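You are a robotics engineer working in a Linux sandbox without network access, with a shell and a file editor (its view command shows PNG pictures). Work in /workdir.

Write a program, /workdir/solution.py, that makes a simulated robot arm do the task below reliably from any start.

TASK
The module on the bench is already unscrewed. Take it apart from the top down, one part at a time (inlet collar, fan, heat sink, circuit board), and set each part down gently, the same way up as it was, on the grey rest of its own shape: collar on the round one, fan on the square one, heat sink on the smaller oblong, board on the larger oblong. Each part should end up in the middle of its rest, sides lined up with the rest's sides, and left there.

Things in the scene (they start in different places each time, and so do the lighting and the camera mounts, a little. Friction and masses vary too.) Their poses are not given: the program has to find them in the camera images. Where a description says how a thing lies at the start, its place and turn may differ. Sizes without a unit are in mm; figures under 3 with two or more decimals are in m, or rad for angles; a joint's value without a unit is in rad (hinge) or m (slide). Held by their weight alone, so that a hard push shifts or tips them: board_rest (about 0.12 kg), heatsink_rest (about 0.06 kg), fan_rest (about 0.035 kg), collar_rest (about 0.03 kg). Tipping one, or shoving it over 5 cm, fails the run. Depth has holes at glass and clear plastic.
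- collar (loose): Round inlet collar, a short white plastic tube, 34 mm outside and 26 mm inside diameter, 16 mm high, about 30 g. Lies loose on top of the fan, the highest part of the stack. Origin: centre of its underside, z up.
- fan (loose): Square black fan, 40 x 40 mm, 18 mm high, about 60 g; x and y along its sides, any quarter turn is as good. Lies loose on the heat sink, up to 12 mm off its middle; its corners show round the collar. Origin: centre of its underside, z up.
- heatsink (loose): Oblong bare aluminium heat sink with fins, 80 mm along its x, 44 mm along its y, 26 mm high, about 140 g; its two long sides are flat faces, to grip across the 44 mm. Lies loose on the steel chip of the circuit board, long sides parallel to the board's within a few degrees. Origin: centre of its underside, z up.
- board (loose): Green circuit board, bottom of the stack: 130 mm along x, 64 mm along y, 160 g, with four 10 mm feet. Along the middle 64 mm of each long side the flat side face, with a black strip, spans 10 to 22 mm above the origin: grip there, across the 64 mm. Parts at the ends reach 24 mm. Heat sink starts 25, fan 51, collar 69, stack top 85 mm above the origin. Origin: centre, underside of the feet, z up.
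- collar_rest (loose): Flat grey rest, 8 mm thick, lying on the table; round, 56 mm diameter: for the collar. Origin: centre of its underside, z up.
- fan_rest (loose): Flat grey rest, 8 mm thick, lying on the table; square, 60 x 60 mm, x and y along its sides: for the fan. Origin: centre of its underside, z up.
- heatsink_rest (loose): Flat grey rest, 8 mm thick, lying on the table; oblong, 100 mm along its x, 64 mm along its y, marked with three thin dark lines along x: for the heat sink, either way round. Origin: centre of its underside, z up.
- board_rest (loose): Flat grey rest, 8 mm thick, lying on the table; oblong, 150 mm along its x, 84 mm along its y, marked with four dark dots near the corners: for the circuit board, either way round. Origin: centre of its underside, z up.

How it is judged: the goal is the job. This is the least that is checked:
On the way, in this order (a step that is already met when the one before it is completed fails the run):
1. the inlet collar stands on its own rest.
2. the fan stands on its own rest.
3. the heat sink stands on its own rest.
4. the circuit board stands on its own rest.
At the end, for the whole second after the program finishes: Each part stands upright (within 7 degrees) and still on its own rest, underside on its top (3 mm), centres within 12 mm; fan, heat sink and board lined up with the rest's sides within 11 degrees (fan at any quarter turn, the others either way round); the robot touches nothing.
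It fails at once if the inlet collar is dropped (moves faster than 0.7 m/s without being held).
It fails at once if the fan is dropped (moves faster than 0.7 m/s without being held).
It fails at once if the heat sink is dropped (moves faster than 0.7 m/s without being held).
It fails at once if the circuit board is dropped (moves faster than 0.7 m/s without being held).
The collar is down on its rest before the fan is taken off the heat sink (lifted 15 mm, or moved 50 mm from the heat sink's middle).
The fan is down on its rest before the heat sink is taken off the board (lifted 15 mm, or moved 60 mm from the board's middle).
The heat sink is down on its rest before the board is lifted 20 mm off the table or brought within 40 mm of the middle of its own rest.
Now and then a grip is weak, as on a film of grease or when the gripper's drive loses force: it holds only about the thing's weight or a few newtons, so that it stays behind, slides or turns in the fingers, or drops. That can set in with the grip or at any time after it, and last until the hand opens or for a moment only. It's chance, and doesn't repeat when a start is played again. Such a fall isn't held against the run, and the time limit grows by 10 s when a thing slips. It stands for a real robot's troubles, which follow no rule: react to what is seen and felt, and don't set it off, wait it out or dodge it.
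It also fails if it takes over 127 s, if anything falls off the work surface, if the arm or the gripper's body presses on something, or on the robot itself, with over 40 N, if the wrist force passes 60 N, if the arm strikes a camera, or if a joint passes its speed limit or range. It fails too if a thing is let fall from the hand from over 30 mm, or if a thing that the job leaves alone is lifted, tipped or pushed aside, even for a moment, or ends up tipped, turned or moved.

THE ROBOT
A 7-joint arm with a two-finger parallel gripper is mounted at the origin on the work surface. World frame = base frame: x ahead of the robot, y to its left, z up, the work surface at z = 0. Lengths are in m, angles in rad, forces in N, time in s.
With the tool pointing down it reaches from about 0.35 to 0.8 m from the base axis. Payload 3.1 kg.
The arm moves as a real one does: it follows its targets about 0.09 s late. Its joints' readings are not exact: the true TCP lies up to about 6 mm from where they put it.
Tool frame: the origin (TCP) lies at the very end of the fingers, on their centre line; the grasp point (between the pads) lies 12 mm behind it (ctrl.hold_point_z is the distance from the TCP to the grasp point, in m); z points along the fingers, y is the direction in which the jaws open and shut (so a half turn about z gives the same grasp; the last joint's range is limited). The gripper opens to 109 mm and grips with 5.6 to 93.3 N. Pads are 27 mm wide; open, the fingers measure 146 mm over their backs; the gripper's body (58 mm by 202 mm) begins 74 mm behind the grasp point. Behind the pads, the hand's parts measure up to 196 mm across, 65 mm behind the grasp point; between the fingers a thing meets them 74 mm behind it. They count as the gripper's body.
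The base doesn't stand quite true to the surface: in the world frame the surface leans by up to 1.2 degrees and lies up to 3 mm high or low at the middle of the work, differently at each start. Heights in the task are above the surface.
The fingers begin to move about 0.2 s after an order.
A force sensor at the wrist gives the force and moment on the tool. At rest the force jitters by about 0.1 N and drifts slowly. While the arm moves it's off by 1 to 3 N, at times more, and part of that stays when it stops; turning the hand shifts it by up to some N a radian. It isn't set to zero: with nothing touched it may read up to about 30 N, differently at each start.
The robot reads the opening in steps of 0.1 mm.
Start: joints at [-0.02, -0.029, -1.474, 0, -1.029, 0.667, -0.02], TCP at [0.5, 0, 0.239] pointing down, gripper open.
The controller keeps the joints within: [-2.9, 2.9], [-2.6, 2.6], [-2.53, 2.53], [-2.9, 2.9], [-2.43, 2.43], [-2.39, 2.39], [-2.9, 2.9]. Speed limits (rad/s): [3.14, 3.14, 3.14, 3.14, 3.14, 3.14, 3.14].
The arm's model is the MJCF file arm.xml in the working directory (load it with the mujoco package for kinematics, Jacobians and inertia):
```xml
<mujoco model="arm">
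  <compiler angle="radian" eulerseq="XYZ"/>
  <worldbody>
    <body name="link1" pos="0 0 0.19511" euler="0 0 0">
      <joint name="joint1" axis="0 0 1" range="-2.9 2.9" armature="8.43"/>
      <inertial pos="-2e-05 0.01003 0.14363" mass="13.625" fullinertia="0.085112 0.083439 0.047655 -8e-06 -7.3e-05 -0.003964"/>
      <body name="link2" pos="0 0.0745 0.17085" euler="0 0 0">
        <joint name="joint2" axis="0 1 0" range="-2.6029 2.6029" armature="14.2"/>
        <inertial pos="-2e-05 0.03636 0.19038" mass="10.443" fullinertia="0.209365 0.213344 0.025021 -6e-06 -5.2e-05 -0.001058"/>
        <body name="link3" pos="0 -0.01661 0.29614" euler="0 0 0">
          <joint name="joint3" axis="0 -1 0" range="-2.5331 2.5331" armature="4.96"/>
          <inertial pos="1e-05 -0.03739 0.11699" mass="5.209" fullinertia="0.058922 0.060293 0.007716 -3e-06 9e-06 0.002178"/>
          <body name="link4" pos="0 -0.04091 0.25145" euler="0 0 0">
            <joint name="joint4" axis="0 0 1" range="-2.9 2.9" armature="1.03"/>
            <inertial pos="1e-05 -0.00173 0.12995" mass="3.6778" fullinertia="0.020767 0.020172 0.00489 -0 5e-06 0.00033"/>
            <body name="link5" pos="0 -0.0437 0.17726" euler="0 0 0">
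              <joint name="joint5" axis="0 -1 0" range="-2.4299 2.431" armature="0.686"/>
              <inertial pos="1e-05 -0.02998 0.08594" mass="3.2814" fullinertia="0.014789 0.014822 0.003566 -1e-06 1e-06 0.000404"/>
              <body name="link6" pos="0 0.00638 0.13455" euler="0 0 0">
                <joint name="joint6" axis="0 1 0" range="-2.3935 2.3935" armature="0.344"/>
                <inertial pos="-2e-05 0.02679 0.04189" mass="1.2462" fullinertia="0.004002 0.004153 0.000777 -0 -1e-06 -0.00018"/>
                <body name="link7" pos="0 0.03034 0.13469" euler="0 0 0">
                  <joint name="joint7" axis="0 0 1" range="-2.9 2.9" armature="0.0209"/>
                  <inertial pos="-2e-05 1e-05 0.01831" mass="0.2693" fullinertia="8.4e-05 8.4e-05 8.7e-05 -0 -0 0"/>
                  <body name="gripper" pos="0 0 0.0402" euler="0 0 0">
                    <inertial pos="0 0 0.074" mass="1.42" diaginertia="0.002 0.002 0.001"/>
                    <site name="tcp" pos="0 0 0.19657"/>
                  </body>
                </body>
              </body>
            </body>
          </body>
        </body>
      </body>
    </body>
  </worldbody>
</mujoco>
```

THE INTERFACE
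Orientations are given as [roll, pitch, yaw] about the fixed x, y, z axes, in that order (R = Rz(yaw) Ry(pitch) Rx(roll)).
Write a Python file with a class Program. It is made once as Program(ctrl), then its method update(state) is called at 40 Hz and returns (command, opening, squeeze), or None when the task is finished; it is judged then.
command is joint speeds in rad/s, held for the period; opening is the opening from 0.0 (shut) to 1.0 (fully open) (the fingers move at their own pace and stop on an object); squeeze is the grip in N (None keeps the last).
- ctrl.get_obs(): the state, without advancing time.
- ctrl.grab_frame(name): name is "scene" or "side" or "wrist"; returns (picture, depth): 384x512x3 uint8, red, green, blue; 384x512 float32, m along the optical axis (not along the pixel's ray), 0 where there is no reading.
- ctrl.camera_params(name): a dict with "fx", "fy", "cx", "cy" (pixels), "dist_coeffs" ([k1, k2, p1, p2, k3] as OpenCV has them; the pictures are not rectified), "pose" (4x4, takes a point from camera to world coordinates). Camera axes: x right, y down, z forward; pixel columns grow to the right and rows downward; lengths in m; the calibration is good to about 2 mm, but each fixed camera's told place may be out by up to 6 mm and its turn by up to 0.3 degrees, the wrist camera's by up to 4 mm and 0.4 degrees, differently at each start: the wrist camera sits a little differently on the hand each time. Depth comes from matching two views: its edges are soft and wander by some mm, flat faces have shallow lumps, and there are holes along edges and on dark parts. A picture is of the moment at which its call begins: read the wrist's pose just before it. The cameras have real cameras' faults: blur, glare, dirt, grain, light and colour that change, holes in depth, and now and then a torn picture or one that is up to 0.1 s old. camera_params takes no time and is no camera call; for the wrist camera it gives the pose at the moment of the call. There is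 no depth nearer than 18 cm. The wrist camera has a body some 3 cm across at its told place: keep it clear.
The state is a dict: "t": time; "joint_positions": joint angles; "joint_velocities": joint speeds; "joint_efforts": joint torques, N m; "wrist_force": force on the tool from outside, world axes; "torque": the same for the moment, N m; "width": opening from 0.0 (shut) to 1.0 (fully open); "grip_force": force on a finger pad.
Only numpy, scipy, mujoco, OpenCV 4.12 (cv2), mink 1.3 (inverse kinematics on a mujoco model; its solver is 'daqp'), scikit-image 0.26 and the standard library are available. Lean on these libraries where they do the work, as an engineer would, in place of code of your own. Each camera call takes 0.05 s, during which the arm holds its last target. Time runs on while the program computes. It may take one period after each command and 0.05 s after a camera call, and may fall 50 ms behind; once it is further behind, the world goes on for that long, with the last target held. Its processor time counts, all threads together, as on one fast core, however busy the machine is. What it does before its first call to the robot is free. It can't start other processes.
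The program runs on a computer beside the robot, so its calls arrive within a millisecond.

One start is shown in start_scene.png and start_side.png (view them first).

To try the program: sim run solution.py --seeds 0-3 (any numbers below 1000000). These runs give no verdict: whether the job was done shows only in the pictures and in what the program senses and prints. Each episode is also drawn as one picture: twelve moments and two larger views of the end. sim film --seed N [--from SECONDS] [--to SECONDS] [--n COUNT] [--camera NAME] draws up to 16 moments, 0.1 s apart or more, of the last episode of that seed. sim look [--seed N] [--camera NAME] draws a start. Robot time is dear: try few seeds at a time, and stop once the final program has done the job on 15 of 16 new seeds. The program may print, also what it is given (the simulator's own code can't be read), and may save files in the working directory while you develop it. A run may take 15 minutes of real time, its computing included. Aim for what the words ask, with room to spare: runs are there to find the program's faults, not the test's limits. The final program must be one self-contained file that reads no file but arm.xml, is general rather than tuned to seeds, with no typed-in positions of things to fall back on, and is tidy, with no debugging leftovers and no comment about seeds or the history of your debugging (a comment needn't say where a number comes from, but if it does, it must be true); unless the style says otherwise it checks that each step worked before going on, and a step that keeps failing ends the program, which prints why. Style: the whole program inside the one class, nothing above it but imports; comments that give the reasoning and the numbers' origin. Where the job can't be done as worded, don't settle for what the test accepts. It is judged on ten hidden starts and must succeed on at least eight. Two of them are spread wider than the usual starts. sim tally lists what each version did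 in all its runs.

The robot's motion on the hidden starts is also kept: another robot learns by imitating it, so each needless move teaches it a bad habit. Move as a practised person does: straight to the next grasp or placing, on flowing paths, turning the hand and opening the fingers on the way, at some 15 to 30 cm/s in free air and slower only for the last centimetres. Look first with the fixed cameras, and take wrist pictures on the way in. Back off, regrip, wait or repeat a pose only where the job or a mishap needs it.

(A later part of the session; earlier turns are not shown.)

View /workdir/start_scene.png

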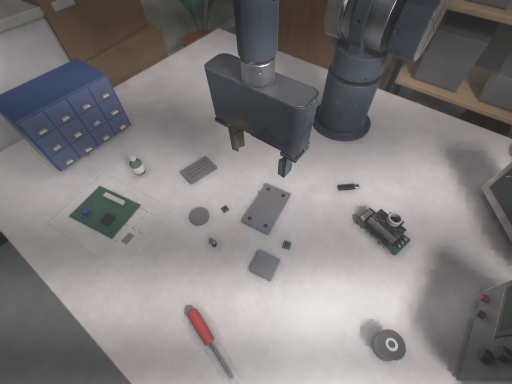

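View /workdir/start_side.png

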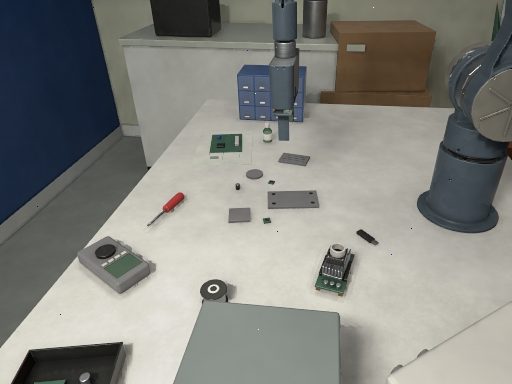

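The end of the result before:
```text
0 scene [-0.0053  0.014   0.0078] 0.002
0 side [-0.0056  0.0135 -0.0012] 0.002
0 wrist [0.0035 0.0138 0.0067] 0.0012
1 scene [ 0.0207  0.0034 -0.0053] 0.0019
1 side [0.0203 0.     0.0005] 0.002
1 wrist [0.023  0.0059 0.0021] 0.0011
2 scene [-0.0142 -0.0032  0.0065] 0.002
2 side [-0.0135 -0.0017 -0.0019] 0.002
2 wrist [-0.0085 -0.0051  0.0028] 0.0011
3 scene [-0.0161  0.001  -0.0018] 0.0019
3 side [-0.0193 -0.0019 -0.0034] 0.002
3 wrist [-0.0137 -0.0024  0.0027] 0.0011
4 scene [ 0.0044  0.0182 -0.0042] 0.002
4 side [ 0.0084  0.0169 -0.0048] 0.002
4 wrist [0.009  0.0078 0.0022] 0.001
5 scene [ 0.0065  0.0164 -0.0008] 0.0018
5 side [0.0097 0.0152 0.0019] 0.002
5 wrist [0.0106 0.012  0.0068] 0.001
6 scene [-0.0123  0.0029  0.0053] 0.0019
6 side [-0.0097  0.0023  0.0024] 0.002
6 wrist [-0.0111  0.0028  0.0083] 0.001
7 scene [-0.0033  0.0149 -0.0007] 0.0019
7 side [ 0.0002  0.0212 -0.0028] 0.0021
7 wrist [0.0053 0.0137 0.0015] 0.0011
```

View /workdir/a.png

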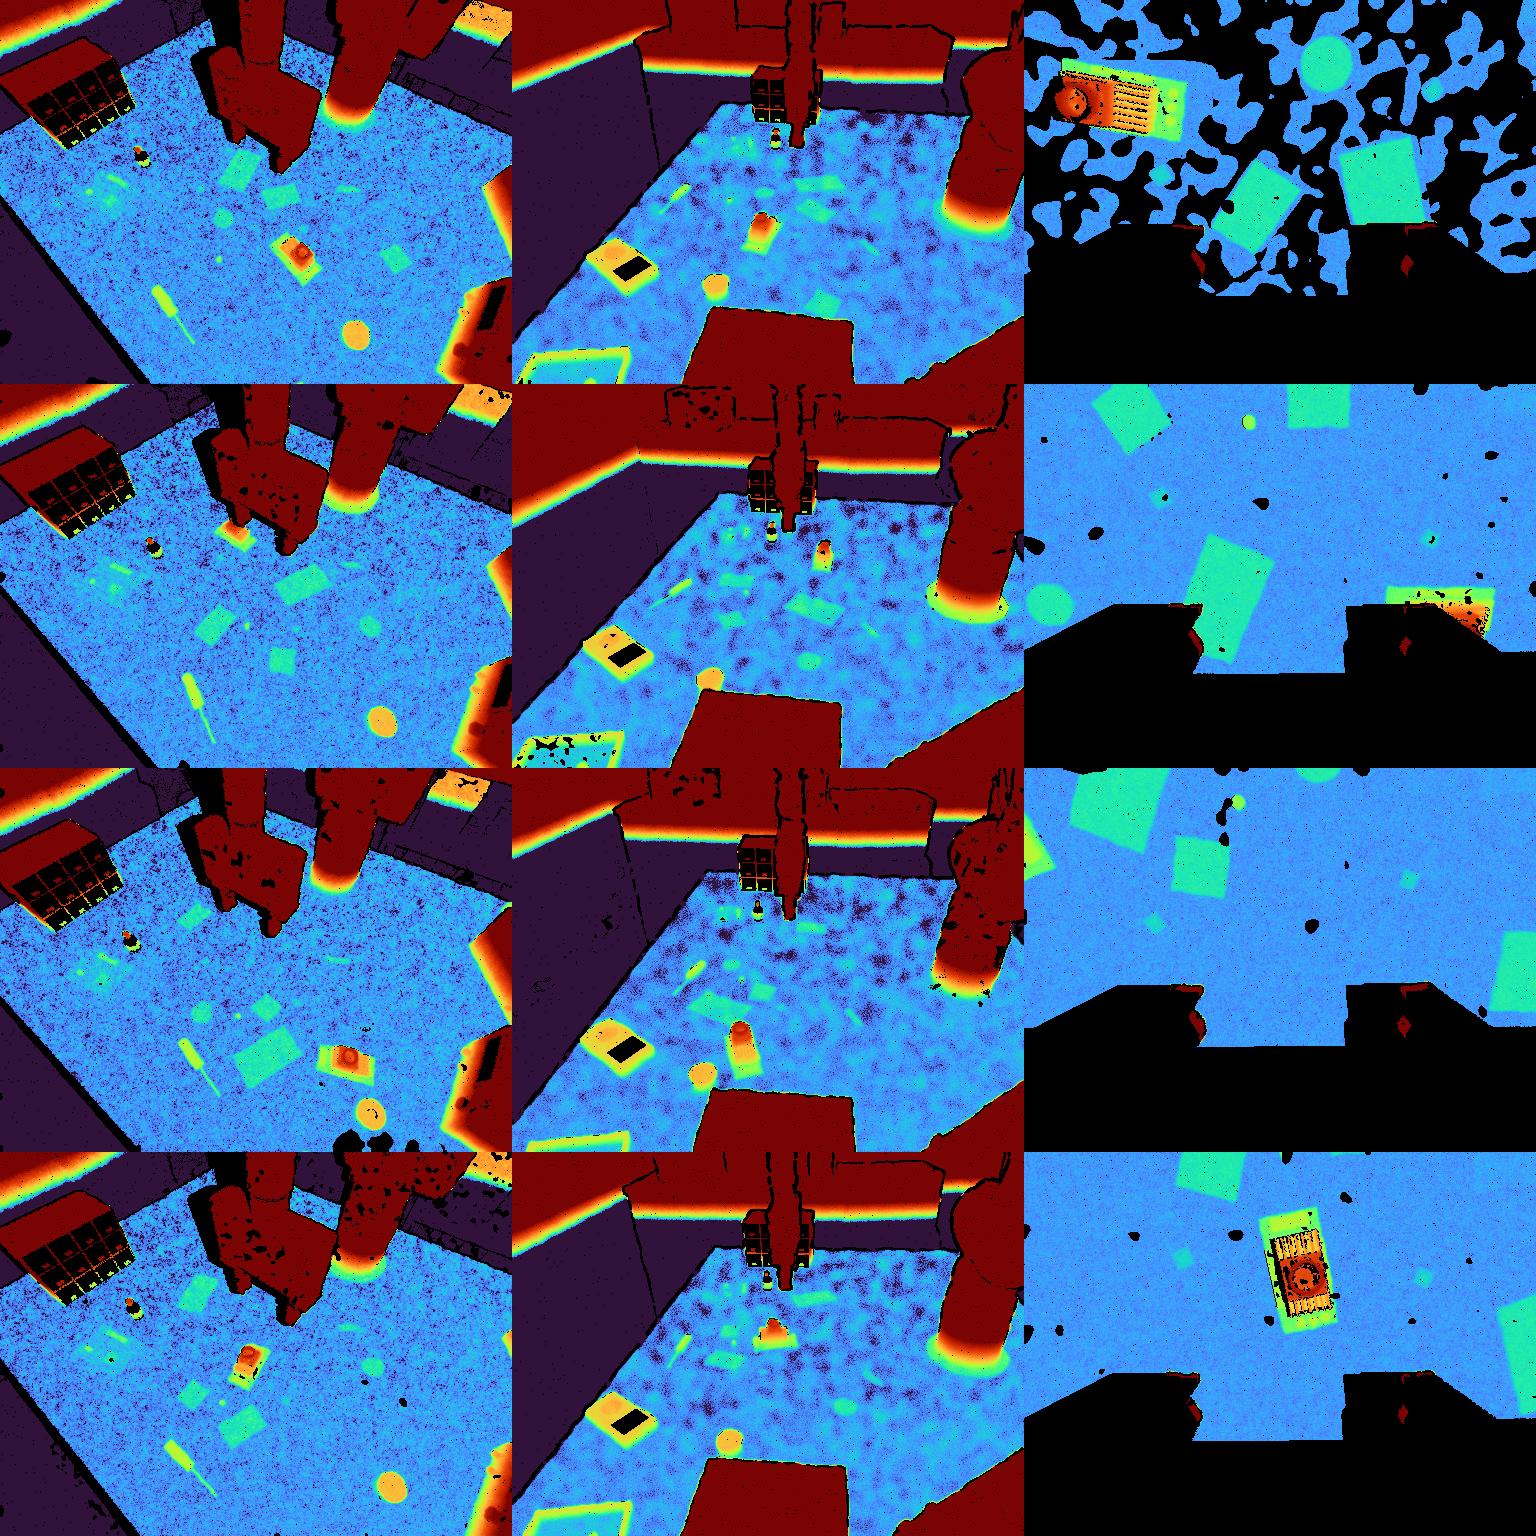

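```bash
cd /workdir; cat > v3.py <<'E'
import pickle,cv2,numpy as np,mujoco
np.set_printoptions(precision=4,suppress=True)
m=mujoco.MjModel.from_xml_path('arm.xml');D=mujoco.MjData(m)
rows=[]
for k in range(8):
    d=pickle.load(open(f'data/p{k}.pkl','rb'))
    D.qpos[:]=d['st']['joint_positions'];mujoco.mj_kinematics(m,D)
    T=np.eye(4);T[:3,:3]=D.site_xmat[0].reshape(3,3);T[:3,3]=D.site_xpos[0]
    p,im,dep=d['wrist'][0]
    X=np.linalg.inv(T)@p['pose'];print(k,T[:3,3],X[:3,3],cv2.Rodrigues(X[:3,:3])[0].ravel(),D.qpos)
    if k==0:print(T,X)
    Xi=np.linalg.inv(X);K=np.array([[p['fx'],0,p['cx']],[0,p['fy'],p['cy']],[0,0,1]])
    pts=np.array([[x,y,z] for x in(-.0135,.0135) for y in(-.0545,.0545) for z in (0,-.023)])
    uv=cv2.projectPoints(pts,cv2.Rodrigues(Xi[:3,:3])[0],Xi[:3,3],K,p['dist_coeffs'])[0].reshape(-1,2)
    g=im[200:310,110:440,::-1].astype(float);g=np.uint8(np.clip(g/np.percentile(g,90),0,1)**.6*255)
    g=cv2.resize(g,None,fx=3,fy=3,interpolation=cv2.INTER_CUBIC)
    for u in uv: cv2.circle(g,tuple(np.int32((u-[110,200]+.5)*3)),2,(0,0,255),-1)
    rows.append(g)
cv2.imwrite('a.png',np.hstack([np.vstack(rows[:4]),np.vstack(rows[4:])]))
E
python v3.py
cat > probe2.py <<'E'
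import numpy as np
np.set_printoptions(precision=4,suppress=True,linewidth=200)
class Program:
    def __init__(s, ctrl):
        s.c=ctrl;s.i=0;s.q=None
    def update(s, st):
        if s.q is None: s.q=st['joint_positions'].copy()
        i=s.i;s.i+=1
        if i>75: return None
        v=np.zeros(7)
        if 4<=i<44: v[0]=.3;v[1]=-.1
        if i==24: s.c.grab_frame('wrist')
        print(i,round(st['t'],3),(st['joint_positions']-s.q)[:3],st['joint_velocities'][:2],st['wrist_force'],round(st['width'],4),round(st['grip_force'],1))
        s.q+=v*.025
        return v,(0.3 if i<45 else 1.0),20
E
sim run probe2.py --seeds 0
```

View /workdir/a.png

```text
0 [0.4929 0.0009 0.2287] [-0.0738  0.0118 -0.1761] [-0.2019  0.2018 -1.5607] [-0.0199 -0.022  -1.4863  0.0014 -1.0315  0.6671 -0.02  ]
[[-0.9998 -0.0002 -0.0213  0.4929]
 [-0.0003  1.      0.0018  0.0009]
 [ 0.0213  0.0018 -0.9998  0.2287]
 [ 0.      0.      0.      1.    ]] [[ 0.0006  0.9671  0.2544 -0.0738]
 [-1.      0.0006  0.0002  0.0118]
 [-0.     -0.2544  0.9671 -0.1761]
 [ 0.      0.      0.      1.    ]]
1 [0.493  0.0008 0.2287] [-0.0738  0.0117 -0.1761] [-0.2019  0.2018 -1.5607] [-0.02   -0.0218 -1.4863  0.0014 -1.0314  0.667  -0.02  ]
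2 [0.4929 0.0008 0.2288] [-0.0738  0.0118 -0.1761] [-0.2019  0.2018 -1.5607] [-0.02   -0.0221 -1.4863  0.0013 -1.0316  0.6672 -0.02  ]
3 [0.4928 0.0008 0.2288] [-0.0738  0.0118 -0.1761] [-0.2019  0.2018 -1.5607] [-0.02   -0.0221 -1.4863  0.0013 -1.0317  0.6672 -0.02  ]
4 [0.4929 0.0009 0.2287] [-0.0738  0.0117 -0.1761] [-0.2019  0.2018 -1.5607] [-0.0199 -0.0219 -1.4863  0.0014 -1.0316  0.6671 -0.02  ]
5 [0.4978 0.0008 0.2345] [-0.074   0.0117 -0.1764] [-0.2013  0.2012 -1.5608] [-0.0199 -0.0216 -1.4746  0.0015 -1.0317  0.6672 -0.02  ]
6 [0.4929 0.0008 0.2288] [-0.0738  0.0118 -0.1761] [-0.2019  0.2018 -1.5607] [-0.0199 -0.0221 -1.4863  0.0014 -1.0316  0.6672 -0.02  ]
7 [0.4929 0.0009 0.2287] [-0.0738  0.0117 -0.1761] [-0.2019  0.2018 -1.5607] [-0.0199 -0.022  -1.4863  0.0015 -1.0316  0.6671 -0.02  ]
seed 0: ran (3.25 s)
  peaks (forces smoothed over 0.04 s; joint_speed as a share of its limit): {'wrist_N': 3.46, 'joint_speed': 0.11}
  printed:
    0 0.0 [0. 0. 0.] [-0.002  -0.0064] [ 3.1138  5.8113 -9.7228] 0.9998 0.0
    1 0.025 [ 0.     -0.0001  0.0001] [-0.0001 -0.0009] [ 3.3239  5.7665 -9.4783] 0.9998 0.0
    2 0.05 [ 0. -0. -0.] [0.0012 0.0041] [ 3.4551  5.809  -9.562 ] 0.9998 0.0
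    3 0.075 [ 0.      0.0001 -0.0002] [0.0021 0.0079] [ 3.1754  5.8303 -9.9249] 0.9998 0.0
    4 0.1 [ 0.      0.0003 -0.0004] [0.0007 0.0053] [  2.702    5.7671 -10.1228] 0.9998 0.0
    5 0.125 [-0.0075  0.0028 -0.0005] [0.0015 0.0011] [  2.7635   5.7321 -10.2888] 0.9998 0.0
    6 0.15 [-0.0148  0.0053 -0.0004] [ 0.0182 -0.0069] [  2.8765   5.4651 -10.1849] 0.9998 0.0
    7 0.175 [-0.0212  0.0075 -0.0005] [ 0.0819 -0.0244] [  3.0351   3.4447 -10.2405] 0.9998 0.0
    8 0.2 [-0.0255  0.009  -0.0006] [ 0.1817 -0.0525] [  2.6222   2.6488 -11.2075] 0.9998 0.0
    9 0.225 [-0.0273  0.0098 -0.0005] [ 0.2736 -0.0901] [  1.8136   3.0086 -12.0731] 0.987 0.0
    10 0.25 [-0.0273  0.0096 -0.0001] [ 0.3202 -0.1224] [  2.4514   5.4216 -12.2166] 0.9597 0.0
    11 0.275 [-0.0265  0.0087  0.001 ] [ 0.3377 -0.1448] [  2.361    5.2693 -12.1812] 0.9254 0.0
    12 0.3 [-0.0257  0.0074  0.0026] [ 0.3315 -0.1588] [ 2.216   6.4092 -9.9232] 0.8863 0.0
    13 0.325 [-0.025   0.0059  0.0044] [ 0.3307 -0.1621] [ 2.8899  5.8759 -9.11  ] 0.8432 0.0
    14 0.35 [-0.0243  0.0044  0.0061] [ 0.33   -0.1567] [ 2.9069  7.617  -8.232 ] 0.8002 0.0
    15 0.375 [-0.0235  0.0032  0.0075] [ 0.3298 -0.145 ] [ 1.8933  7.416  -7.2641] 0.7552 0.0
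    16 0.4 [-0.0228  0.0022  0.0086] [ 0.3245 -0.1335] [ 1.974   6.2169 -8.3651] 0.7102 0.0
    17 0.425 [-0.0223  0.0014  0.0094] [ 0.3148 -0.126 ] [ 1.9455  6.0318 -8.0479] 0.6642 0.0
    18 0.45 [-0.0221  0.0009  0.0099] [ 0.3054 -0.1184] [ 3.1342  6.1857 -8.5983] 0.6182 0.0
    19 0.475 [-0.022   0.0005  0.0101] [ 0.302  -0.1139] [ 3.3572  5.4378 -9.9434] 0.5723 0.0
    20 0.5 [-0.0219  0.0003  0.0102] [ 0.3055 -0.104 ] [ 2.5236  5.9353 -9.3446] 0.5263 0.0
    21 0.525 [-0.0218  0.0003  0.0103] [ 0.3046 -0.1005] [  2.536    6.1223 -11.4723] 0.4803 0.0
    22 0.55 [-0.0218  0.0003  0.0102] [ 0.3009 -0.0983] [  2.3414   6.5124 -11.3769] 0.4343 0.0
    23 0.575 [-0.0219  0.0003  0.0102] [ 0.2974 -0.0988] [  1.1786   7.0747 -11.2912] 0.3874 0.0
    24 0.6 [-0.0219  0.0003  0.0102] [ 0.2959 -0.0982] [  1.4938   5.7247 -10.2697] 0.3522 0.0
    25 0.675 [-0.0088 -0.0042  0.0106] [ 0.2049 -0.077 ] [-0.0406  9.5657 -9.3884] 0.3111 0.0
    26 0.7 [-0.0122 -0.0034  0.0111] [ 0.1291 -0.0533] [ 0.6876  9.3187 -9.2752] 0.3062 0.0
    27 0.725 [-0.0168 -0.0021  0.0114] [ 0.1096 -0.0421] [ 2.1211  4.8925 -9.6807] 0.3033 0.0
    28 0.75 [-0.021  -0.0006  0.0113] [ 0.1644 -0.0446] [ 2.4642  2.3381 -9.5215] 0.3023 0.0
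    29 0.775 [-0.0234  0.0005  0.0109] [ 0.2451 -0.0623] [ 1.9744  2.8483 -9.794 ] 0.3013 0.0
    30 0.8 [-0.0241  0.0012  0.0105] [ 0.2869 -0.079 ] [  1.6056   4.8524 -11.8443] 0.3003 0.0
    31 0.825 [-0.0242  0.0016  0.0105] [ 0.3012 -0.0926] [  0.3662   6.1319 -10.7586] 0.3003 0.0
    32 0.85 [-0.0243  0.0016  0.0107] [ 0.2954 -0.1048] [  2.2063   4.9583 -10.4912] 0.3003 0.0
    33 0.875 [-0.0244  0.0014  0.0111] [ 0.2952 -0.1124] [  2.457    5.3518 -10.8458] 0.3003 0.0
    34 0.9 [-0.0244  0.001   0.0114] [ 0.307  -0.1176] [  1.9368   4.5374 -10.2684] 0.3003 0.0
    35 0.925 [-0.0241  0.0006  0.0116] [ 0.3131 -0.1111] [  1.9965   5.1368 -10.9598] 0.3003 0.0
    36 0.95 [-0.0237  0.0004  0.0117] [ 0.3161 -0.1078] [  1.4153   5.2357 -10.6661] 0.3003 0.0
    37 0.975 [-0.0234  0.0002  0.0117] [ 0.3074 -0.1035] [  0.846    5.8482 -10.5203] 0.3003 0.0
    38 1.0 [-0.0233  0.0002  0.0117] [ 0.3016 -0.1032] [  2.4477   6.2781 -10.7936] 0.3003 0.0
    39 1.025 [-0.0233  0.0001  0.0117] [ 0.3034 -0.102 ] [  3.648    6.5321 -10.0071] 0.3003 0.0
    40 1.05 [-0.0232  0.      0.0116] [ 0.3023 -0.1036] [ 1.8713  6.0521 -9.7378] 0.3003 0.0
    41 1.075 [-0.0231 -0.      0.0117] [ 0.3042 -0.0986] [ 1.8858  7.0835 -9.858 ] 0.3003 0.0
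    42 1.1 [-0.0231 -0.      0.0117] [ 0.3019 -0.099 ] [  2.1415   5.9731 -10.3927] 0.3003 0.0
    43 1.125 [-0.0231 -0.      0.0117] [ 0.2992 -0.099 ] [  1.8713   6.6513 -10.1458] 0.3003 0.0
    44 1.15 [-0.0231 -0.0001  0.0117] [ 0.2992 -0.0994] [  2.4812   5.8977 -10.1662] 0.3003 0.0
    45 1.175 [-0.0156 -0.0025  0.0117] [ 0.2995 -0.0963] [ 1.964   5.1675 -9.9876] 0.3003 0.0
    46 1.2 [-0.0084 -0.005   0.0117] [ 0.2758 -0.0938] [  2.4775   7.7145 -10.5308] 0.3003 0.0
    47 1.225 [-0.0023 -0.0071  0.0119] [ 0.1989 -0.0742] [ 1.0743  8.8229 -9.8075] 0.3003 0.0
    48 1.25 [ 0.0015 -0.0087  0.0124] [ 0.1035 -0.0501] [-0.0439  9.6358 -9.0014] 0.3003 0.0
    49 1.275 [ 0.003  -0.0096  0.0127] [ 0.0218 -0.0169] [ 0.4857  8.488  -8.6146] 0.3003 0.0
    50 1.3 [ 0.003  -0.0097  0.0129] [-0.0208  0.0071] [ 1.2369  6.2342 -8.7803] 0.3003 0.0
    51 1.325 [ 0.0024 -0.0093  0.0128] [-0.0265  0.0181] [ 1.7815  5.5698 -9.2068] 0.3003 0.0
    52 1.35 [ 0.0019 -0.0089  0.0123] [-0.01    0.0154] [  2.201    5.3561 -10.4135] 0.3003 0.0
    53 1.375 [ 0.0017 -0.0086  0.0118] [-0.0052  0.0122] [  1.4567   6.582  -11.1485] 0.3003 0.0
    54 1.4 [ 0.0016 -0.0084  0.0116] [-0.0107  0.004 ] [  0.5919   6.8813 -11.2047] 0.313 0.0
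    55 1.425 [ 0.0011 -0.0083  0.0119] [-0.0238 -0.0013] [  1.149    6.216  -11.2554] 0.3404 0.0
    56 1.45 [ 0.0006 -0.0083  0.0123] [-0.02   -0.0011] [ 2.1911  5.4348 -9.9344] 0.3747 0.0
    57 1.475 [ 0.0001 -0.0084  0.0126] [-0.0126 -0.0065] [ 2.6021  5.793  -9.4619] 0.4138 0.0
    58 1.5 [-0.0001 -0.0085  0.0126] [-0.0075 -0.0002] [ 2.0916  6.1433 -9.5614] 0.4559 0.0
    59 1.525 [-0.0002 -0.0084  0.0124] [-0.0035  0.0088] [ 1.2376  6.2451 -9.6517] 0.4999 0.0
    60 1.55 [-0.0003 -0.0082  0.0122] [-0.0044  0.0127] [  1.4021   6.2698 -10.1242] 0.5449 0.0
    61 1.575 [-0.0004 -0.0079  0.012 ] [-0.005   0.0098] [  1.6068   6.1459 -10.3257] 0.5899 0.0
    62 1.6 [-0.0006 -0.0077  0.012 ] [-0.0045  0.0051] [  1.7749   6.1902 -10.3991] 0.6359 0.0
    63 1.625 [-0.0006 -0.0076  0.0121] [-0.0005  0.0036] [  1.6479   6.0292 -10.1157] 0.6818 0.0
    64 1.65 [-0.0006 -0.0076  0.0122] [-0.001  -0.0028] [ 1.7566  6.2791 -9.8169] 0.7278 0.0
    65 1.675 [-0.0006 -0.0076  0.0123] [-0.002   0.0014] [ 1.7889  6.168  -9.9547] 0.7738 0.0
    66 1.7 [-0.0006 -0.0076  0.0123] [-0.0015 -0.0003] [ 1.9476  6.2274 -9.9445] 0.8198 0.0
    67 1.725 [-0.0006 -0.0076  0.0123] [0.0011 0.001 ] [  1.8773   6.3963 -10.2026] 0.8657 0.0
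    68 1.75 [-0.0006 -0.0075  0.0122] [0.0004 0.0019] [  1.8184   6.2766 -10.4344] 0.9127 0.0
    69 1.775 [-0.0006 -0.0074  0.0121] [-0.0006  0.0055] [  1.6709   6.3536 -10.3273] 0.9479 0.0
    70 1.8 [-0.0006 -0.0074  0.0121] [0.0003 0.0009] [  1.8163   6.2064 -10.3406] 0.9694 0.0
    71 1.825 [-0.0006 -0.0074  0.0122] [-0.0002  0.0013] [  1.9587   6.1821 -10.1358] 0.9822 0.0
    72 1.85 [-0.0006 -0.0074  0.0122] [ 0.0018 -0.002 ] [  1.9997   6.268  -10.2507] 0.989 0.0
    73 1.875 [-0.0006 -0.0074  0.0123] [0.0009 0.001 ] [  1.7988   6.185  -10.1385] 0.9939 0.0
    74 1.9 [-0.0006 -0.0074  0.0123] [-0.0007 -0.0016] [  1.9491   6.2502 -10.1439] 0.9958 0.0
    75 1.925 [-0.0006 -0.0074  0.0122] [-0.0002  0.0006] [  2.1139   6.2359 -10.1554] 0.9978 0.0
seed 0 drawn, picture: /workdir/pics/film_9_0.png
1 run
```

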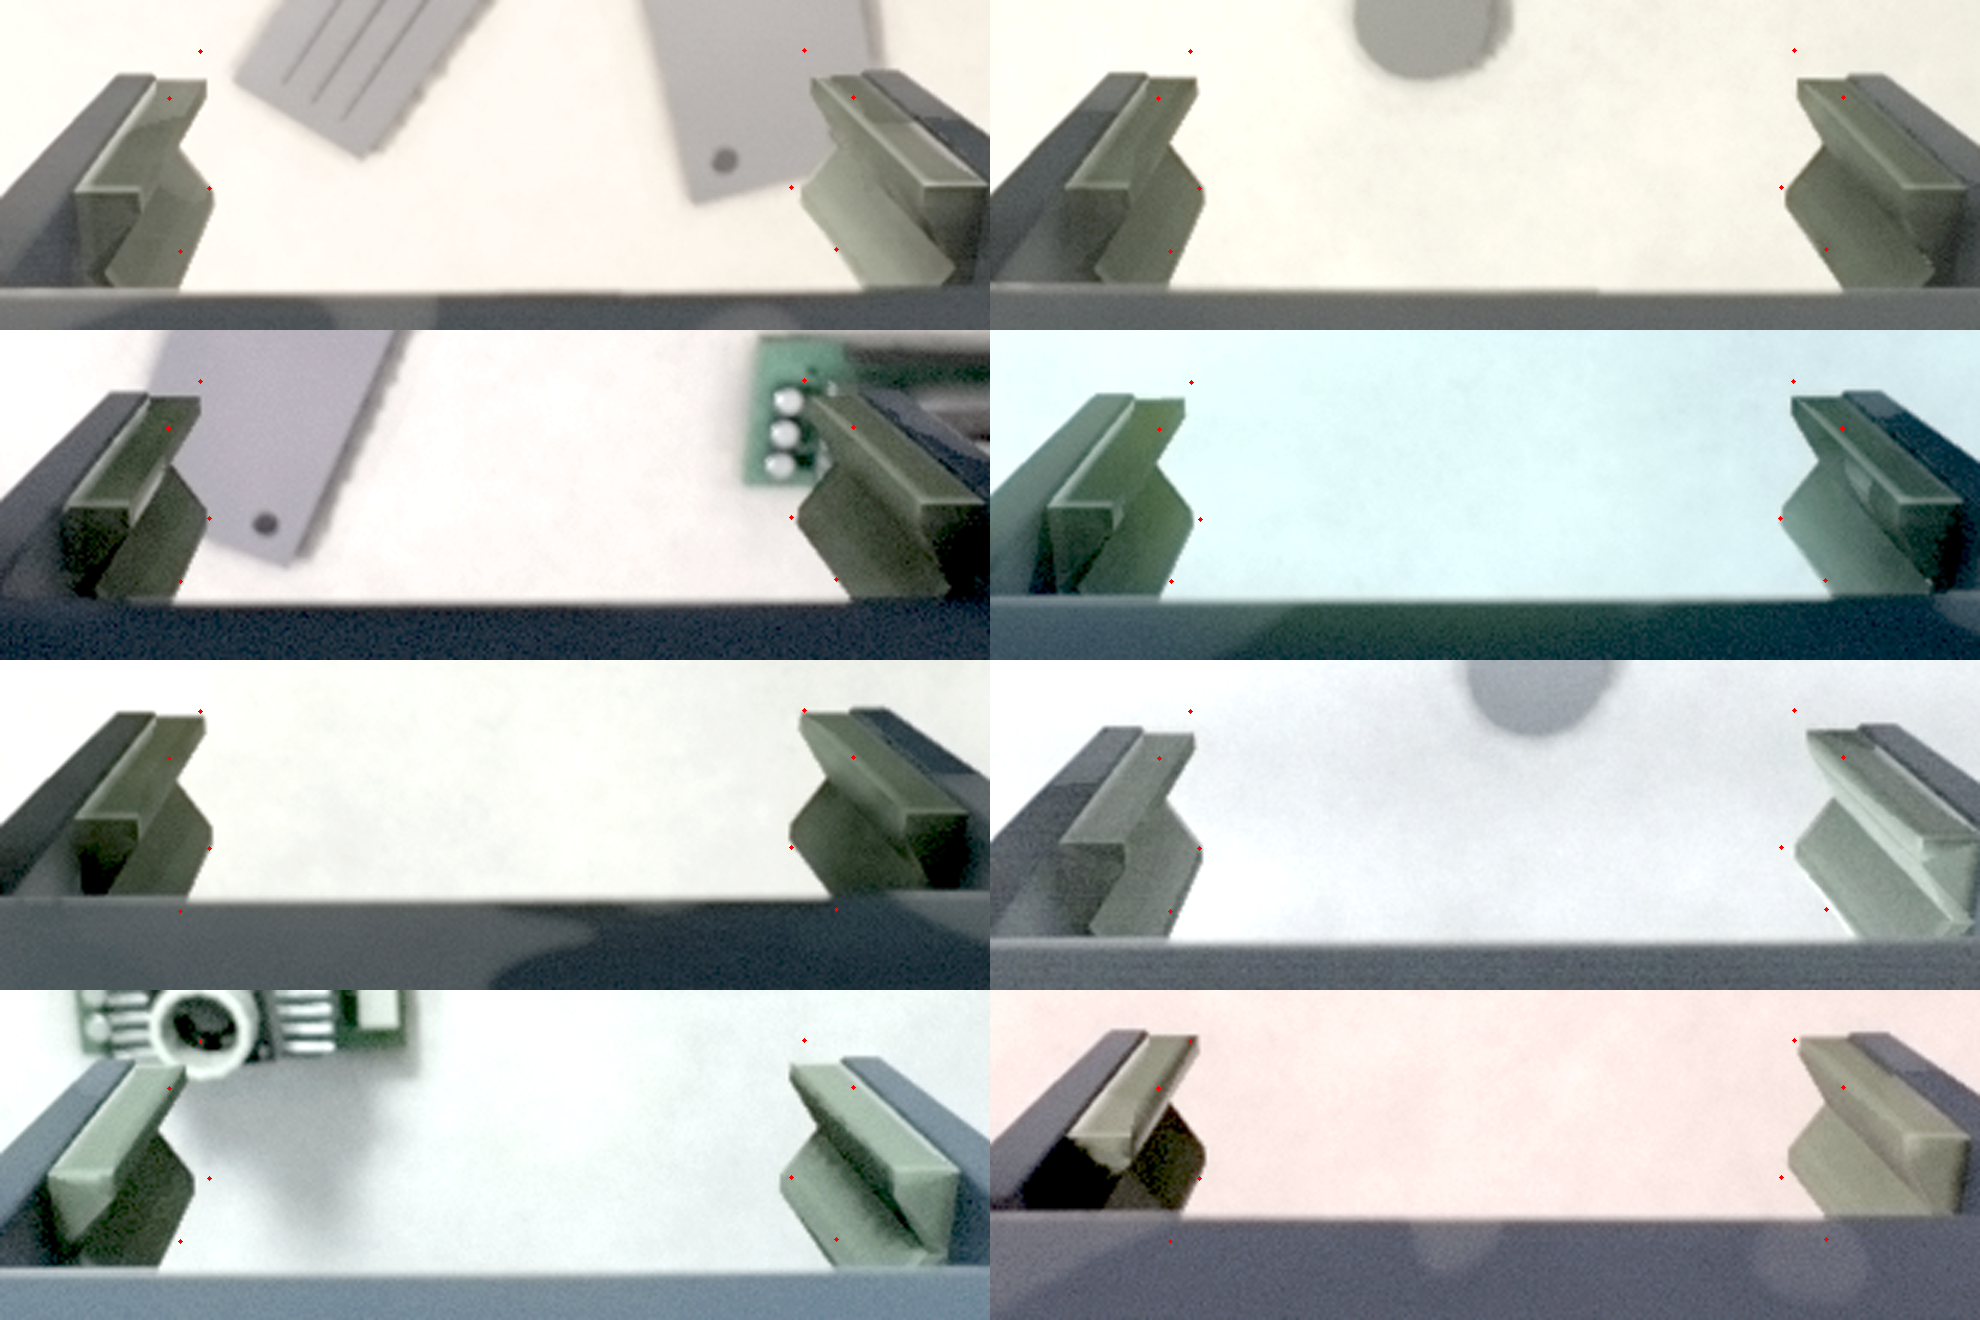

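```bash
cd /workdir; cat > solution.py <<'E'
import cv2
import mink
import mujoco
import numpy as np
from scipy.optimize import least_squares
from scipy.spatial.transform import Rotation


class Program:
    """Takes the module apart from the top down and sets each part on its rest.

    All planning is in the bench frame: the base frame tilted so that the work
    surface is z = 0. A hand pose is (x, y, z, yaw), fingers square to the
    surface; the place of a thing is (x, y, yaw). The job is a generator that
    yields once per control period.
    """

    DT = 0.025
    LAG = 0.08  # the joints' measured delay behind their targets
    STROKE = 0.109

    # Sizes are the task's. base: height of the underside in the stack.
    # turn: the turn that leaves the shape unchanged (0 if round).
    # level: height above the underside at which the outline is taken.
    # grip: fingertip height above the underside; it clears what lies below
    # and keeps the pads' centre above the centre of mass.
    # squeeze: some ten times the weight or more.
    PARTS = {
        "collar": dict(size=(0.034, 0.034), bore=0.026, turn=0.0, height=0.016, base=0.069,
                       level=0.009, grip=0.005, squeeze=12.0),
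        "fan": dict(size=(0.040, 0.040), turn=np.pi / 2, height=0.018, base=0.051,
                    level=0.010, grip=0.006, squeeze=15.0),
        "heatsink": dict(size=(0.080, 0.044), turn=np.pi, height=0.026, base=0.025,
                         level=0.010, grip=0.008, squeeze=22.0),
        "board": dict(size=(0.130, 0.064), turn=np.pi, height=0.025, base=0.0,
                      level=0.009, grip=0.008, squeeze=25.0),
    }
    RESTS = {
        "collar": dict(size=(0.056, 0.056), turn=0.0, height=0.008, level=0.004),
        "fan": dict(size=(0.060, 0.060), turn=np.pi / 2, height=0.008, level=0.004),
        "heatsink": dict(size=(0.100, 0.064), turn=np.pi, height=0.008, level=0.004),
        "board": dict(size=(0.150, 0.084), turn=np.pi, height=0.008, level=0.004),
    }
    REST_TOP = 0.008

    # The map covers the arm's reach with the tool down, with a margin.
    MAP_LOW, MAP_HIGH, CELL = np.array([0.10, -0.64]), np.array([0.92, 0.64]), 0.004

    def __init__(self, ctrl):
        self.ctrl = ctrl
        self.rays = {}
        self.bench = np.eye(4)
        self.mount = np.eye(4)

    # ---------------------------------------------------------------- seeing

    def look(self, name):
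        """One depth picture as points (x, y, height above the surface)."""
        params = self.ctrl.camera_params(name)
        picture, depth = self.ctrl.grab_frame(name)
        return self.to_view(name, params, depth)

    def to_view(self, name, params, depth):
        if name not in self.rays:
            matrix = np.array([[params["fx"], 0, params["cx"]], [0, params["fy"], params["cy"]], [0, 0, 1]])
            pixels = np.float32(np.indices(depth.shape)[::-1].reshape(2, -1).T)
            flat = cv2.undistortPoints(pixels[:, None], matrix, params["dist_coeffs"])[:, 0]
            self.rays[name] = np.vstack([flat.T, np.ones(len(flat), np.float32)])
        pose = np.linalg.inv(self.bench) @ params["pose"]
        if name == "wrist":
            pose = pose @ self.mount
        pose = np.float32(pose)
        depth = depth.ravel()
        points = pose[:3, :3] @ (self.rays[name] * depth) + pose[:3, 3:]
        points = np.compress((depth > 0) & (points[2] > -0.05) & (points[2] < 0.2), points, axis=1)
        sample = points[:, ::23].astype(float)
        sample = sample[:, (np.hypot(*sample[:2]) < 0.85) & (sample[0] > 0.2) & (abs(sample[1]) < 0.5)]
        design = np.c_[sample[:2].T, np.ones(sample.shape[1])]
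        plane = np.array([0, 0, np.percentile(sample[2], 35)])
        for band in (0.012, 0.006, 0.004, 0.003, 0.003):
            near = abs(sample[2] - design @ plane) < band
            plane = np.linalg.lstsq(design[near], sample[2, near], rcond=None)[0]
        points[2] -= np.float32(plane[:2]) @ points[:2] + np.float32(plane[2])
        eye = pose[:3, 3] - [0, 0, plane @ [*pose[:2, 3], 1]]
        return dict(points=points, eye=eye, plane=plane)

    @staticmethod
    def evidence(view, level, ceiling, centre=None, radius=None):
        points, eye = view["points"], view["eye"]
        if centre is not None:
            reach = radius + 0.6 * level
            points = np.compress((abs(points[0] - np.float32(centre[0])) < reach + 0.02) & (abs(points[1] - np.float32(centre[1])) < reach + 0.02), points, axis=1)
        height = points[2]
        stop = (eye[2] - np.maximum(height, level)) / (eye[2] - height)
        xy = eye[:2, None] + (points[:2] - eye[:2, None]) * stop
        sign = np.clip((height - level) / 0.002, -1, 1)
        sign[height > ceiling] = -1
        return xy, sign

    @staticmethod
    def outside(shape, place, xy):
        dx, dy = xy[0] - place[0], xy[1] - place[1]
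        if not shape["turn"]:
            return np.hypot(dx, dy) - shape["size"][0] / 2
        c, s = np.cos(place[2]), np.sin(place[2])
        return np.maximum(abs(c * dx + s * dy) - shape["size"][0] / 2, abs(c * dy - s * dx) - shape["size"][1] / 2)

    def chart(self, xy, sign, low, count, cell):
        index = np.rint((xy - low[:, None]) / cell).astype(int)
        keep = np.all((index >= 0) & (index < count[:, None]), axis=0)
        flat = index[0, keep] * count[1] + index[1, keep]
        total, hits = (cv2.GaussianBlur(np.float32(np.bincount(flat, w, count.prod()).reshape(count)), (3, 3), 0.6)
                       for w in (sign[keep], None))
        return total / (hits + 0.02), hits > 0.05

    def match(self, chart, cell, shape, yaws):
        n = int((np.hypot(*shape["size"]) / 2 + 0.014) / cell)
        grid = np.mgrid[-n:n + 1, -n:n + 1] * cell
        best, best_yaw = np.full(chart.shape, -1, np.float32), np.zeros(chart.shape)
        for yaw in yaws:
            d = self.outside(shape, (0, 0, yaw), grid)
            inner = np.clip(0.5 - d / cell, 0, 1)
            rim = np.clip(0.5 - (d - 0.010) / cell, 0, 1) - inner
            if "bore" in shape:
                inner = inner * (d > (shape["bore"] - shape["size"][0]) / 2 - 0.001)
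            kernel = np.float32(inner / inner.sum() - rim / rim.sum()) / 2
            score = cv2.filter2D(chart, -1, kernel, borderType=cv2.BORDER_CONSTANT)
            best_yaw[score > best] = yaw
            best = np.maximum(best, score)
        return best, best_yaw

    def refine(self, xy, sign, shape, place):
        d = self.outside(shape, place, xy)
        inner = 0.004 if "bore" in shape else 0.009
        edge = np.flatnonzero((d > -inner) & (d < 0.009))
        edge = edge[::len(edge) // 2500 + 1]
        if len(edge) < 30:
            return place, 0.0
        xy, sign = xy[:, edge], sign[edge]
        scale = np.array([1, 1, 2 / shape["size"][0]]) * 0.001
        def misfit(step):
            return np.r_[np.tanh(self.outside(shape, place + step * scale, xy) / 0.002) + sign, 0.2 * step]
        step = least_squares(misfit, np.zeros(3), method="lm", xtol=1e-2, ftol=1e-3, x_scale=1.0, max_nfev=40).x
        place = place + step * scale
        d = self.outside(shape, place, xy)
        return place, float(-np.mean(np.sign(d) * sign))
E
cat > t1.py <<'E'
import pickle,time,numpy as np,cv2
from solution import Program
np.set_printoptions(precision=4,suppress=True,linewidth=200)
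cv2.setNumThreads(1)
ims=[]
for k in range(8):
    d=pickle.load(open(f'data/p{k}.pkl','rb'));P=Program(None)
    t=time.process_time()
    V={n:P.to_view(n,d[n][0][0],d[n][0][2]) for n in('scene','wrist','side')}
    print(k,'t',time.process_time()-t)
    cnt=np.int_((P.MAP_HIGH-P.MAP_LOW)/P.CELL)
    def fused(level,ceil):
        c=np.zeros(cnt,np.float32)
        for n in('side','wrist','scene'):
            a,kn=P.chart(*P.evidence(V[n],level,ceil),P.MAP_LOW,cnt,P.CELL);c[kn]=a[kn]
        return c
    c=fused(.004,.016);c2=fused(.009,.095);ims.append(np.vstack([c,c2]))
    for n,s,ch,lv,ce in [(n,s,c,.004,.016) for n,s in P.RESTS.items()]+[('stack',P.PARTS['board'],c2,.009,.095)]:
        sc,yw=P.match(ch,P.CELL,s,np.arange(0,s['turn']+1e-6,np.radians(7.5)))
        i=np.unravel_index(sc.argmax(),sc.shape);pl=np.r_[P.MAP_LOW+np.array(i)*P.CELL,yw[i]];b=sc[i]
        cv2.circle(sc,(int(i[1]),int(i[0])),12,-1,-1)
        out=[]
        for v in V:
            xy,sg=P.evidence(V[v],lv,ce,pl,.09);p=pl
            for _ in range(2):p,q=P.refine(xy,sg,s,p)
            out.append(f'{v} {((p-pl)*[1000,1000,57]).round(1)} {q:.2f}')
        print('  ',n,pl,f'{b:.2f} {sc.max():.2f}',*out)
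    print('t',time.process_time()-t)
cv2.imwrite('a.png',np.uint8(np.vstack([np.hstack(ims[:4]),np.hstack(ims[4:])])*127+128))
E
OMP_NUM_THREADS=1 OPENBLAS_NUM_THREADS=1 python t1.py
```

View /workdir/a.png

```text
0 t 0.05471266200000002
   collar [ 0.6   -0.036  0.   ] 0.69 0.42 scene [-1.8 -1.7  0. ] 0.76 wrist [ 0.7 -1.2  0. ] 0.94 side [1.7 2.7 0. ] 0.69
   fan [0.392  0.38   1.1781] 0.75 0.61 scene [-0.2  0.2 -0.8] 0.81 wrist [0. 0. 0.] 0.00 side [ 2.6  2.3 -1. ] 0.73
   heatsink [0.436  0.04   2.4871] 0.68 0.52 scene [-0.4  1.7  4.3] 0.74 wrist [2.  2.7 3.4] 0.92 side [2.2 3.2 2.6] 0.62
   board [ 0.44   -0.116   0.2618] 0.71 0.49 scene [-0.9  0.3  1.8] 0.73 wrist [1.1 1.  0.7] 0.90 side [-1.4  5.5  0. ] 0.57
   stack [0.56   0.18   1.4399] 0.70 0.41 scene [ 1.2 -0.  -3.4] 0.85 wrist [ 3.   2.8 -3.4] 0.92 side [ 4.3  1.9 -2.7] 0.80
t 0.34493663300000005
1 t 0.05255677999999997
   collar [0.416 0.296 0.   ] 0.69 0.46 scene [1.5 1.7 0. ] 0.75 wrist [4.1 2.5 0. ] 0.86 side [2.  1.8 0. ] 0.75
   fan [0.636  0.168  0.5236] 0.76 0.62 scene [0.2 0.1 0.5] 0.82 wrist [0.7 1.  1.6] 0.93 side [0.2 1.  2. ] 0.72
   heatsink [ 0.672 -0.028  0.   ] 0.75 0.53 scene [-0.   1.7  2.3] 0.82 wrist [0.4 1.  1.4] 0.92 side [2.  0.7 0.9] 0.62
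   board [0.42   0.088  2.7489] 0.73 0.51 scene [ 1.2 -1.7 -1. ] 0.75 wrist [ 3.5 -1.6 -0.4] 0.92 side [ 3.8 -1.3 -1.8] 0.60
   stack [ 0.412  -0.184   1.5708] 0.71 0.40 scene [-1.2  1.2  0.1] 0.77 wrist [ 0.3  2.9 -0.5] 0.84 side [ 0.4  0.7 -2.2] 0.78
t 0.340734961
2 t 0.05492671100000002
   collar [ 0.676 -0.028  0.   ] 0.70 0.44 scene [-0.8  1.1  0. ] 0.77 wrist [3.  0.7 0. ] 0.94 side [1.4 0.  0. ] 0.63
   fan [0.56   0.104  1.4399] 0.74 0.64 scene [ 0.7 -1.9 -0. ] 0.79 wrist [ 4.3 -2.6 -1.7] 0.94 side [ 3.3 -2.6  0.9] 0.66
   heatsink [ 0.44  -0.284  0.   ] 0.68 0.53 scene [-0.2  1.8 -2.6] 0.68 wrist [ 1.5  1.  -1.9] 0.87 side [ 6.2 -0.6  2.1] 0.57
   board [0.66   0.176  2.7489] 0.78 0.49 scene [0.3 0.4 0.4] 0.82 wrist [ 4.5 -0.4 -0.4] 0.90 side [ 6.3 -0.7 -0.8] 0.71
   stack [0.568  0.336  1.9635] 0.74 0.41 scene [-0.6  0.7 -1.3] 0.89 wrist [ 3.6 -0.6 -0.7] 0.86 side [ 3.1 -2.  -0.2] 0.79
t 0.3551125960000001
3 t 0.05459178099999984
   collar [0.572 0.22  0.   ] 0.75 0.45 scene [-0.4  0.8  0. ] 0.82 wrist [-4.1  3.5  0. ] 0.91 side [-3.9 -3.3  0. ] 0.67
   fan [0.484 0.32  0.   ] 0.78 0.65 scene [-0.1 -1.3 -3. ] 0.84 wrist [-4.5  2.  -3.3] 0.88 side [-3.2 -2.6 -3.4] 0.79
   heatsink [ 0.52 -0.1   0.  ] 0.71 0.52 scene [0.7 0.6 2.7] 0.76 wrist [-4.4  2.2  2.3] 0.90 side [-8.4 -1.3  2.3] 0.53
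   board [ 0.552  -0.284   3.0107] 0.69 0.46 scene [-2.1  1.8  2. ] 0.76 wrist [-6.2  2.2  1.7] 0.87 side [-5.8 -0.3  4.6] 0.44
   stack [0.46   0.088  1.5708] 0.70 0.40 scene [ 0.4 -0.5  2. ] 0.86 wrist [-3.4  3.6  1.5] 0.92 side [-0.9 -3.3  0.4] 0.75
t 0.36485643999999984
4 t 0.05374833099999998
   collar [0.44 0.02 0.  ] 0.72 0.46 scene [1.2 1.1 0. ] 0.77 wrist [ 0.7 -4.4  0. ] 0.93 side [9.7 1.7 0. ] 0.63
   fan [ 0.688 -0.052  0.   ] 0.75 0.65 scene [0.9 0.9 6.9] 0.81 wrist [ 0.1 -5.  10.2] 0.94 side [12.2 -0.1 13.6] 0.64
   heatsink [ 0.376  -0.332   2.7489] 0.65 0.55 scene [ 1.1  0.  -2.8] 0.67 wrist [ 0.3 -5.6 -2.7] 0.84 side [17.5  0.2 -5.5] 0.54
   board [0.672 0.148 2.618] 0.78 0.50 scene [ 1.  -2.  -0.4] 0.85 wrist [ 2.2 -8.5 -0.8] 0.93 side [11.9 -0.6  0.3] 0.67
   stack [0.504  0.228  2.7489] 0.75 0.40 scene [-0.9  0.6 -3.7] 0.88 wrist [-0.2 -4.2 -3. ] 0.85 side [11.4  0.8 -2.1] 0.77
t 0.36652309000000005
5 t 0.04995976899999999
   collar [0.336 0.248 0.   ] 0.72 0.43 scene [ 0.7 -0.4  0. ] 0.78 wrist [0. 0. 0.] 0.00 side [ 8.1 -0.4  0. ] 0.77
   fan [ 0.7   -0.072  0.   ] 0.76 0.67 scene [-1.6  0.9  3.5] 0.82 wrist [3.6 4.1 6.6] 0.91 side [7.2 4.8 5.2] 0.54
   heatsink [0.676  0.08   2.8798] 0.77 0.54 scene [ 2.  -0.9 -1.4] 0.85 wrist [ 4.7 -0.6 -0.2] 0.93 side [ 5.5  2.1 -1.8] 0.61
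   board [ 0.444  -0.316   0.3927] 0.68 0.50 scene [ 2.5  2.3 -1.3] 0.68 wrist [ 9.   3.7 -0.5] 0.89 side [10.1  3.6  1.9] 0.50
   stack [ 0.544  -0.012   0.2618] 0.70 0.40 scene [ 0.4  2.1 -2.6] 0.83 wrist [ 4.8  2.7 -2.5] 0.94 side [ 7.7  3.8 -1. ] 0.63
t 0.35832203799999984
6 t 0.05985878299999969
   collar [ 0.448 -0.028  0.   ] 0.72 0.43 scene [0.7 0.9 0. ] 0.77 wrist [-3.1 -1.6  0. ] 0.93 side [-4.9 -1.4  0. ] 0.64
   fan [ 0.584  -0.352   0.3927] 0.66 0.64 scene [-1.4 -1.   2.1] 0.67 wrist [0. 0. 0.] 0.00 side [-9.3 -4.5 -1.2] 0.48
   heatsink [0.516  0.208  0.3927] 0.75 0.53 scene [-0.8 -1.5  2.1] 0.83 wrist [-3.5 -3.8  1.7] 0.90 side [-3.1 -1.7  3.7] 0.66
   board [0.596  0.356  2.8798] 0.75 0.50 scene [-1.5  1.5  3.3] 0.85 wrist [0. 0. 0.] 0.00 side [-4.8  2.2  2.8] 0.73
   stack [ 0.572 -0.08   2.618] 0.63 0.41 scene [0.8 1.2 3. ] 0.80 wrist [-1.6 -2.5  3.9] 0.93 side [-1.3 -1.2  2.6] 0.58
t 0.4023556959999999
7 t 0.058364293000000345
   collar [ 0.52  -0.252  0.   ] 0.69 0.39 scene [ 1.9 -0.9  0. ] 0.76 wrist [ 2.3 -1.5  0. ] 0.90 side [2.1 2.1 0. ] 0.42
   fan [0.584  0.216  0.3927] 0.73 0.61 scene [ 1.4 -0.4  2.7] 0.83 wrist [ 6.  -1.6  0.5] 0.93 side [ 2.2 -0.6  1.4] 0.69
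   heatsink [0.512  0.008  2.7489] 0.71 0.53 scene [0.9 0.8 3.6] 0.77 wrist [3.1 0.3 3.9] 0.94 side [-1.6  1.9  3.2] 0.50
   board [0.412 0.348 2.618] 0.78 0.49 scene [ 1.2 -1.2 -0.7] 0.80 wrist [ 7.3 -2.1 -1.6] 0.87 side [ 1.8 -1.  -1.1] 0.77
   stack [ 0.648  -0.132   1.1781] 0.74 0.41 scene [0.6 1.  3.5] 0.87 wrist [2.  0.8 2.8] 0.93 side [-2.8  1.9 -0.1] 0.72
t 0.39191259999999994
```

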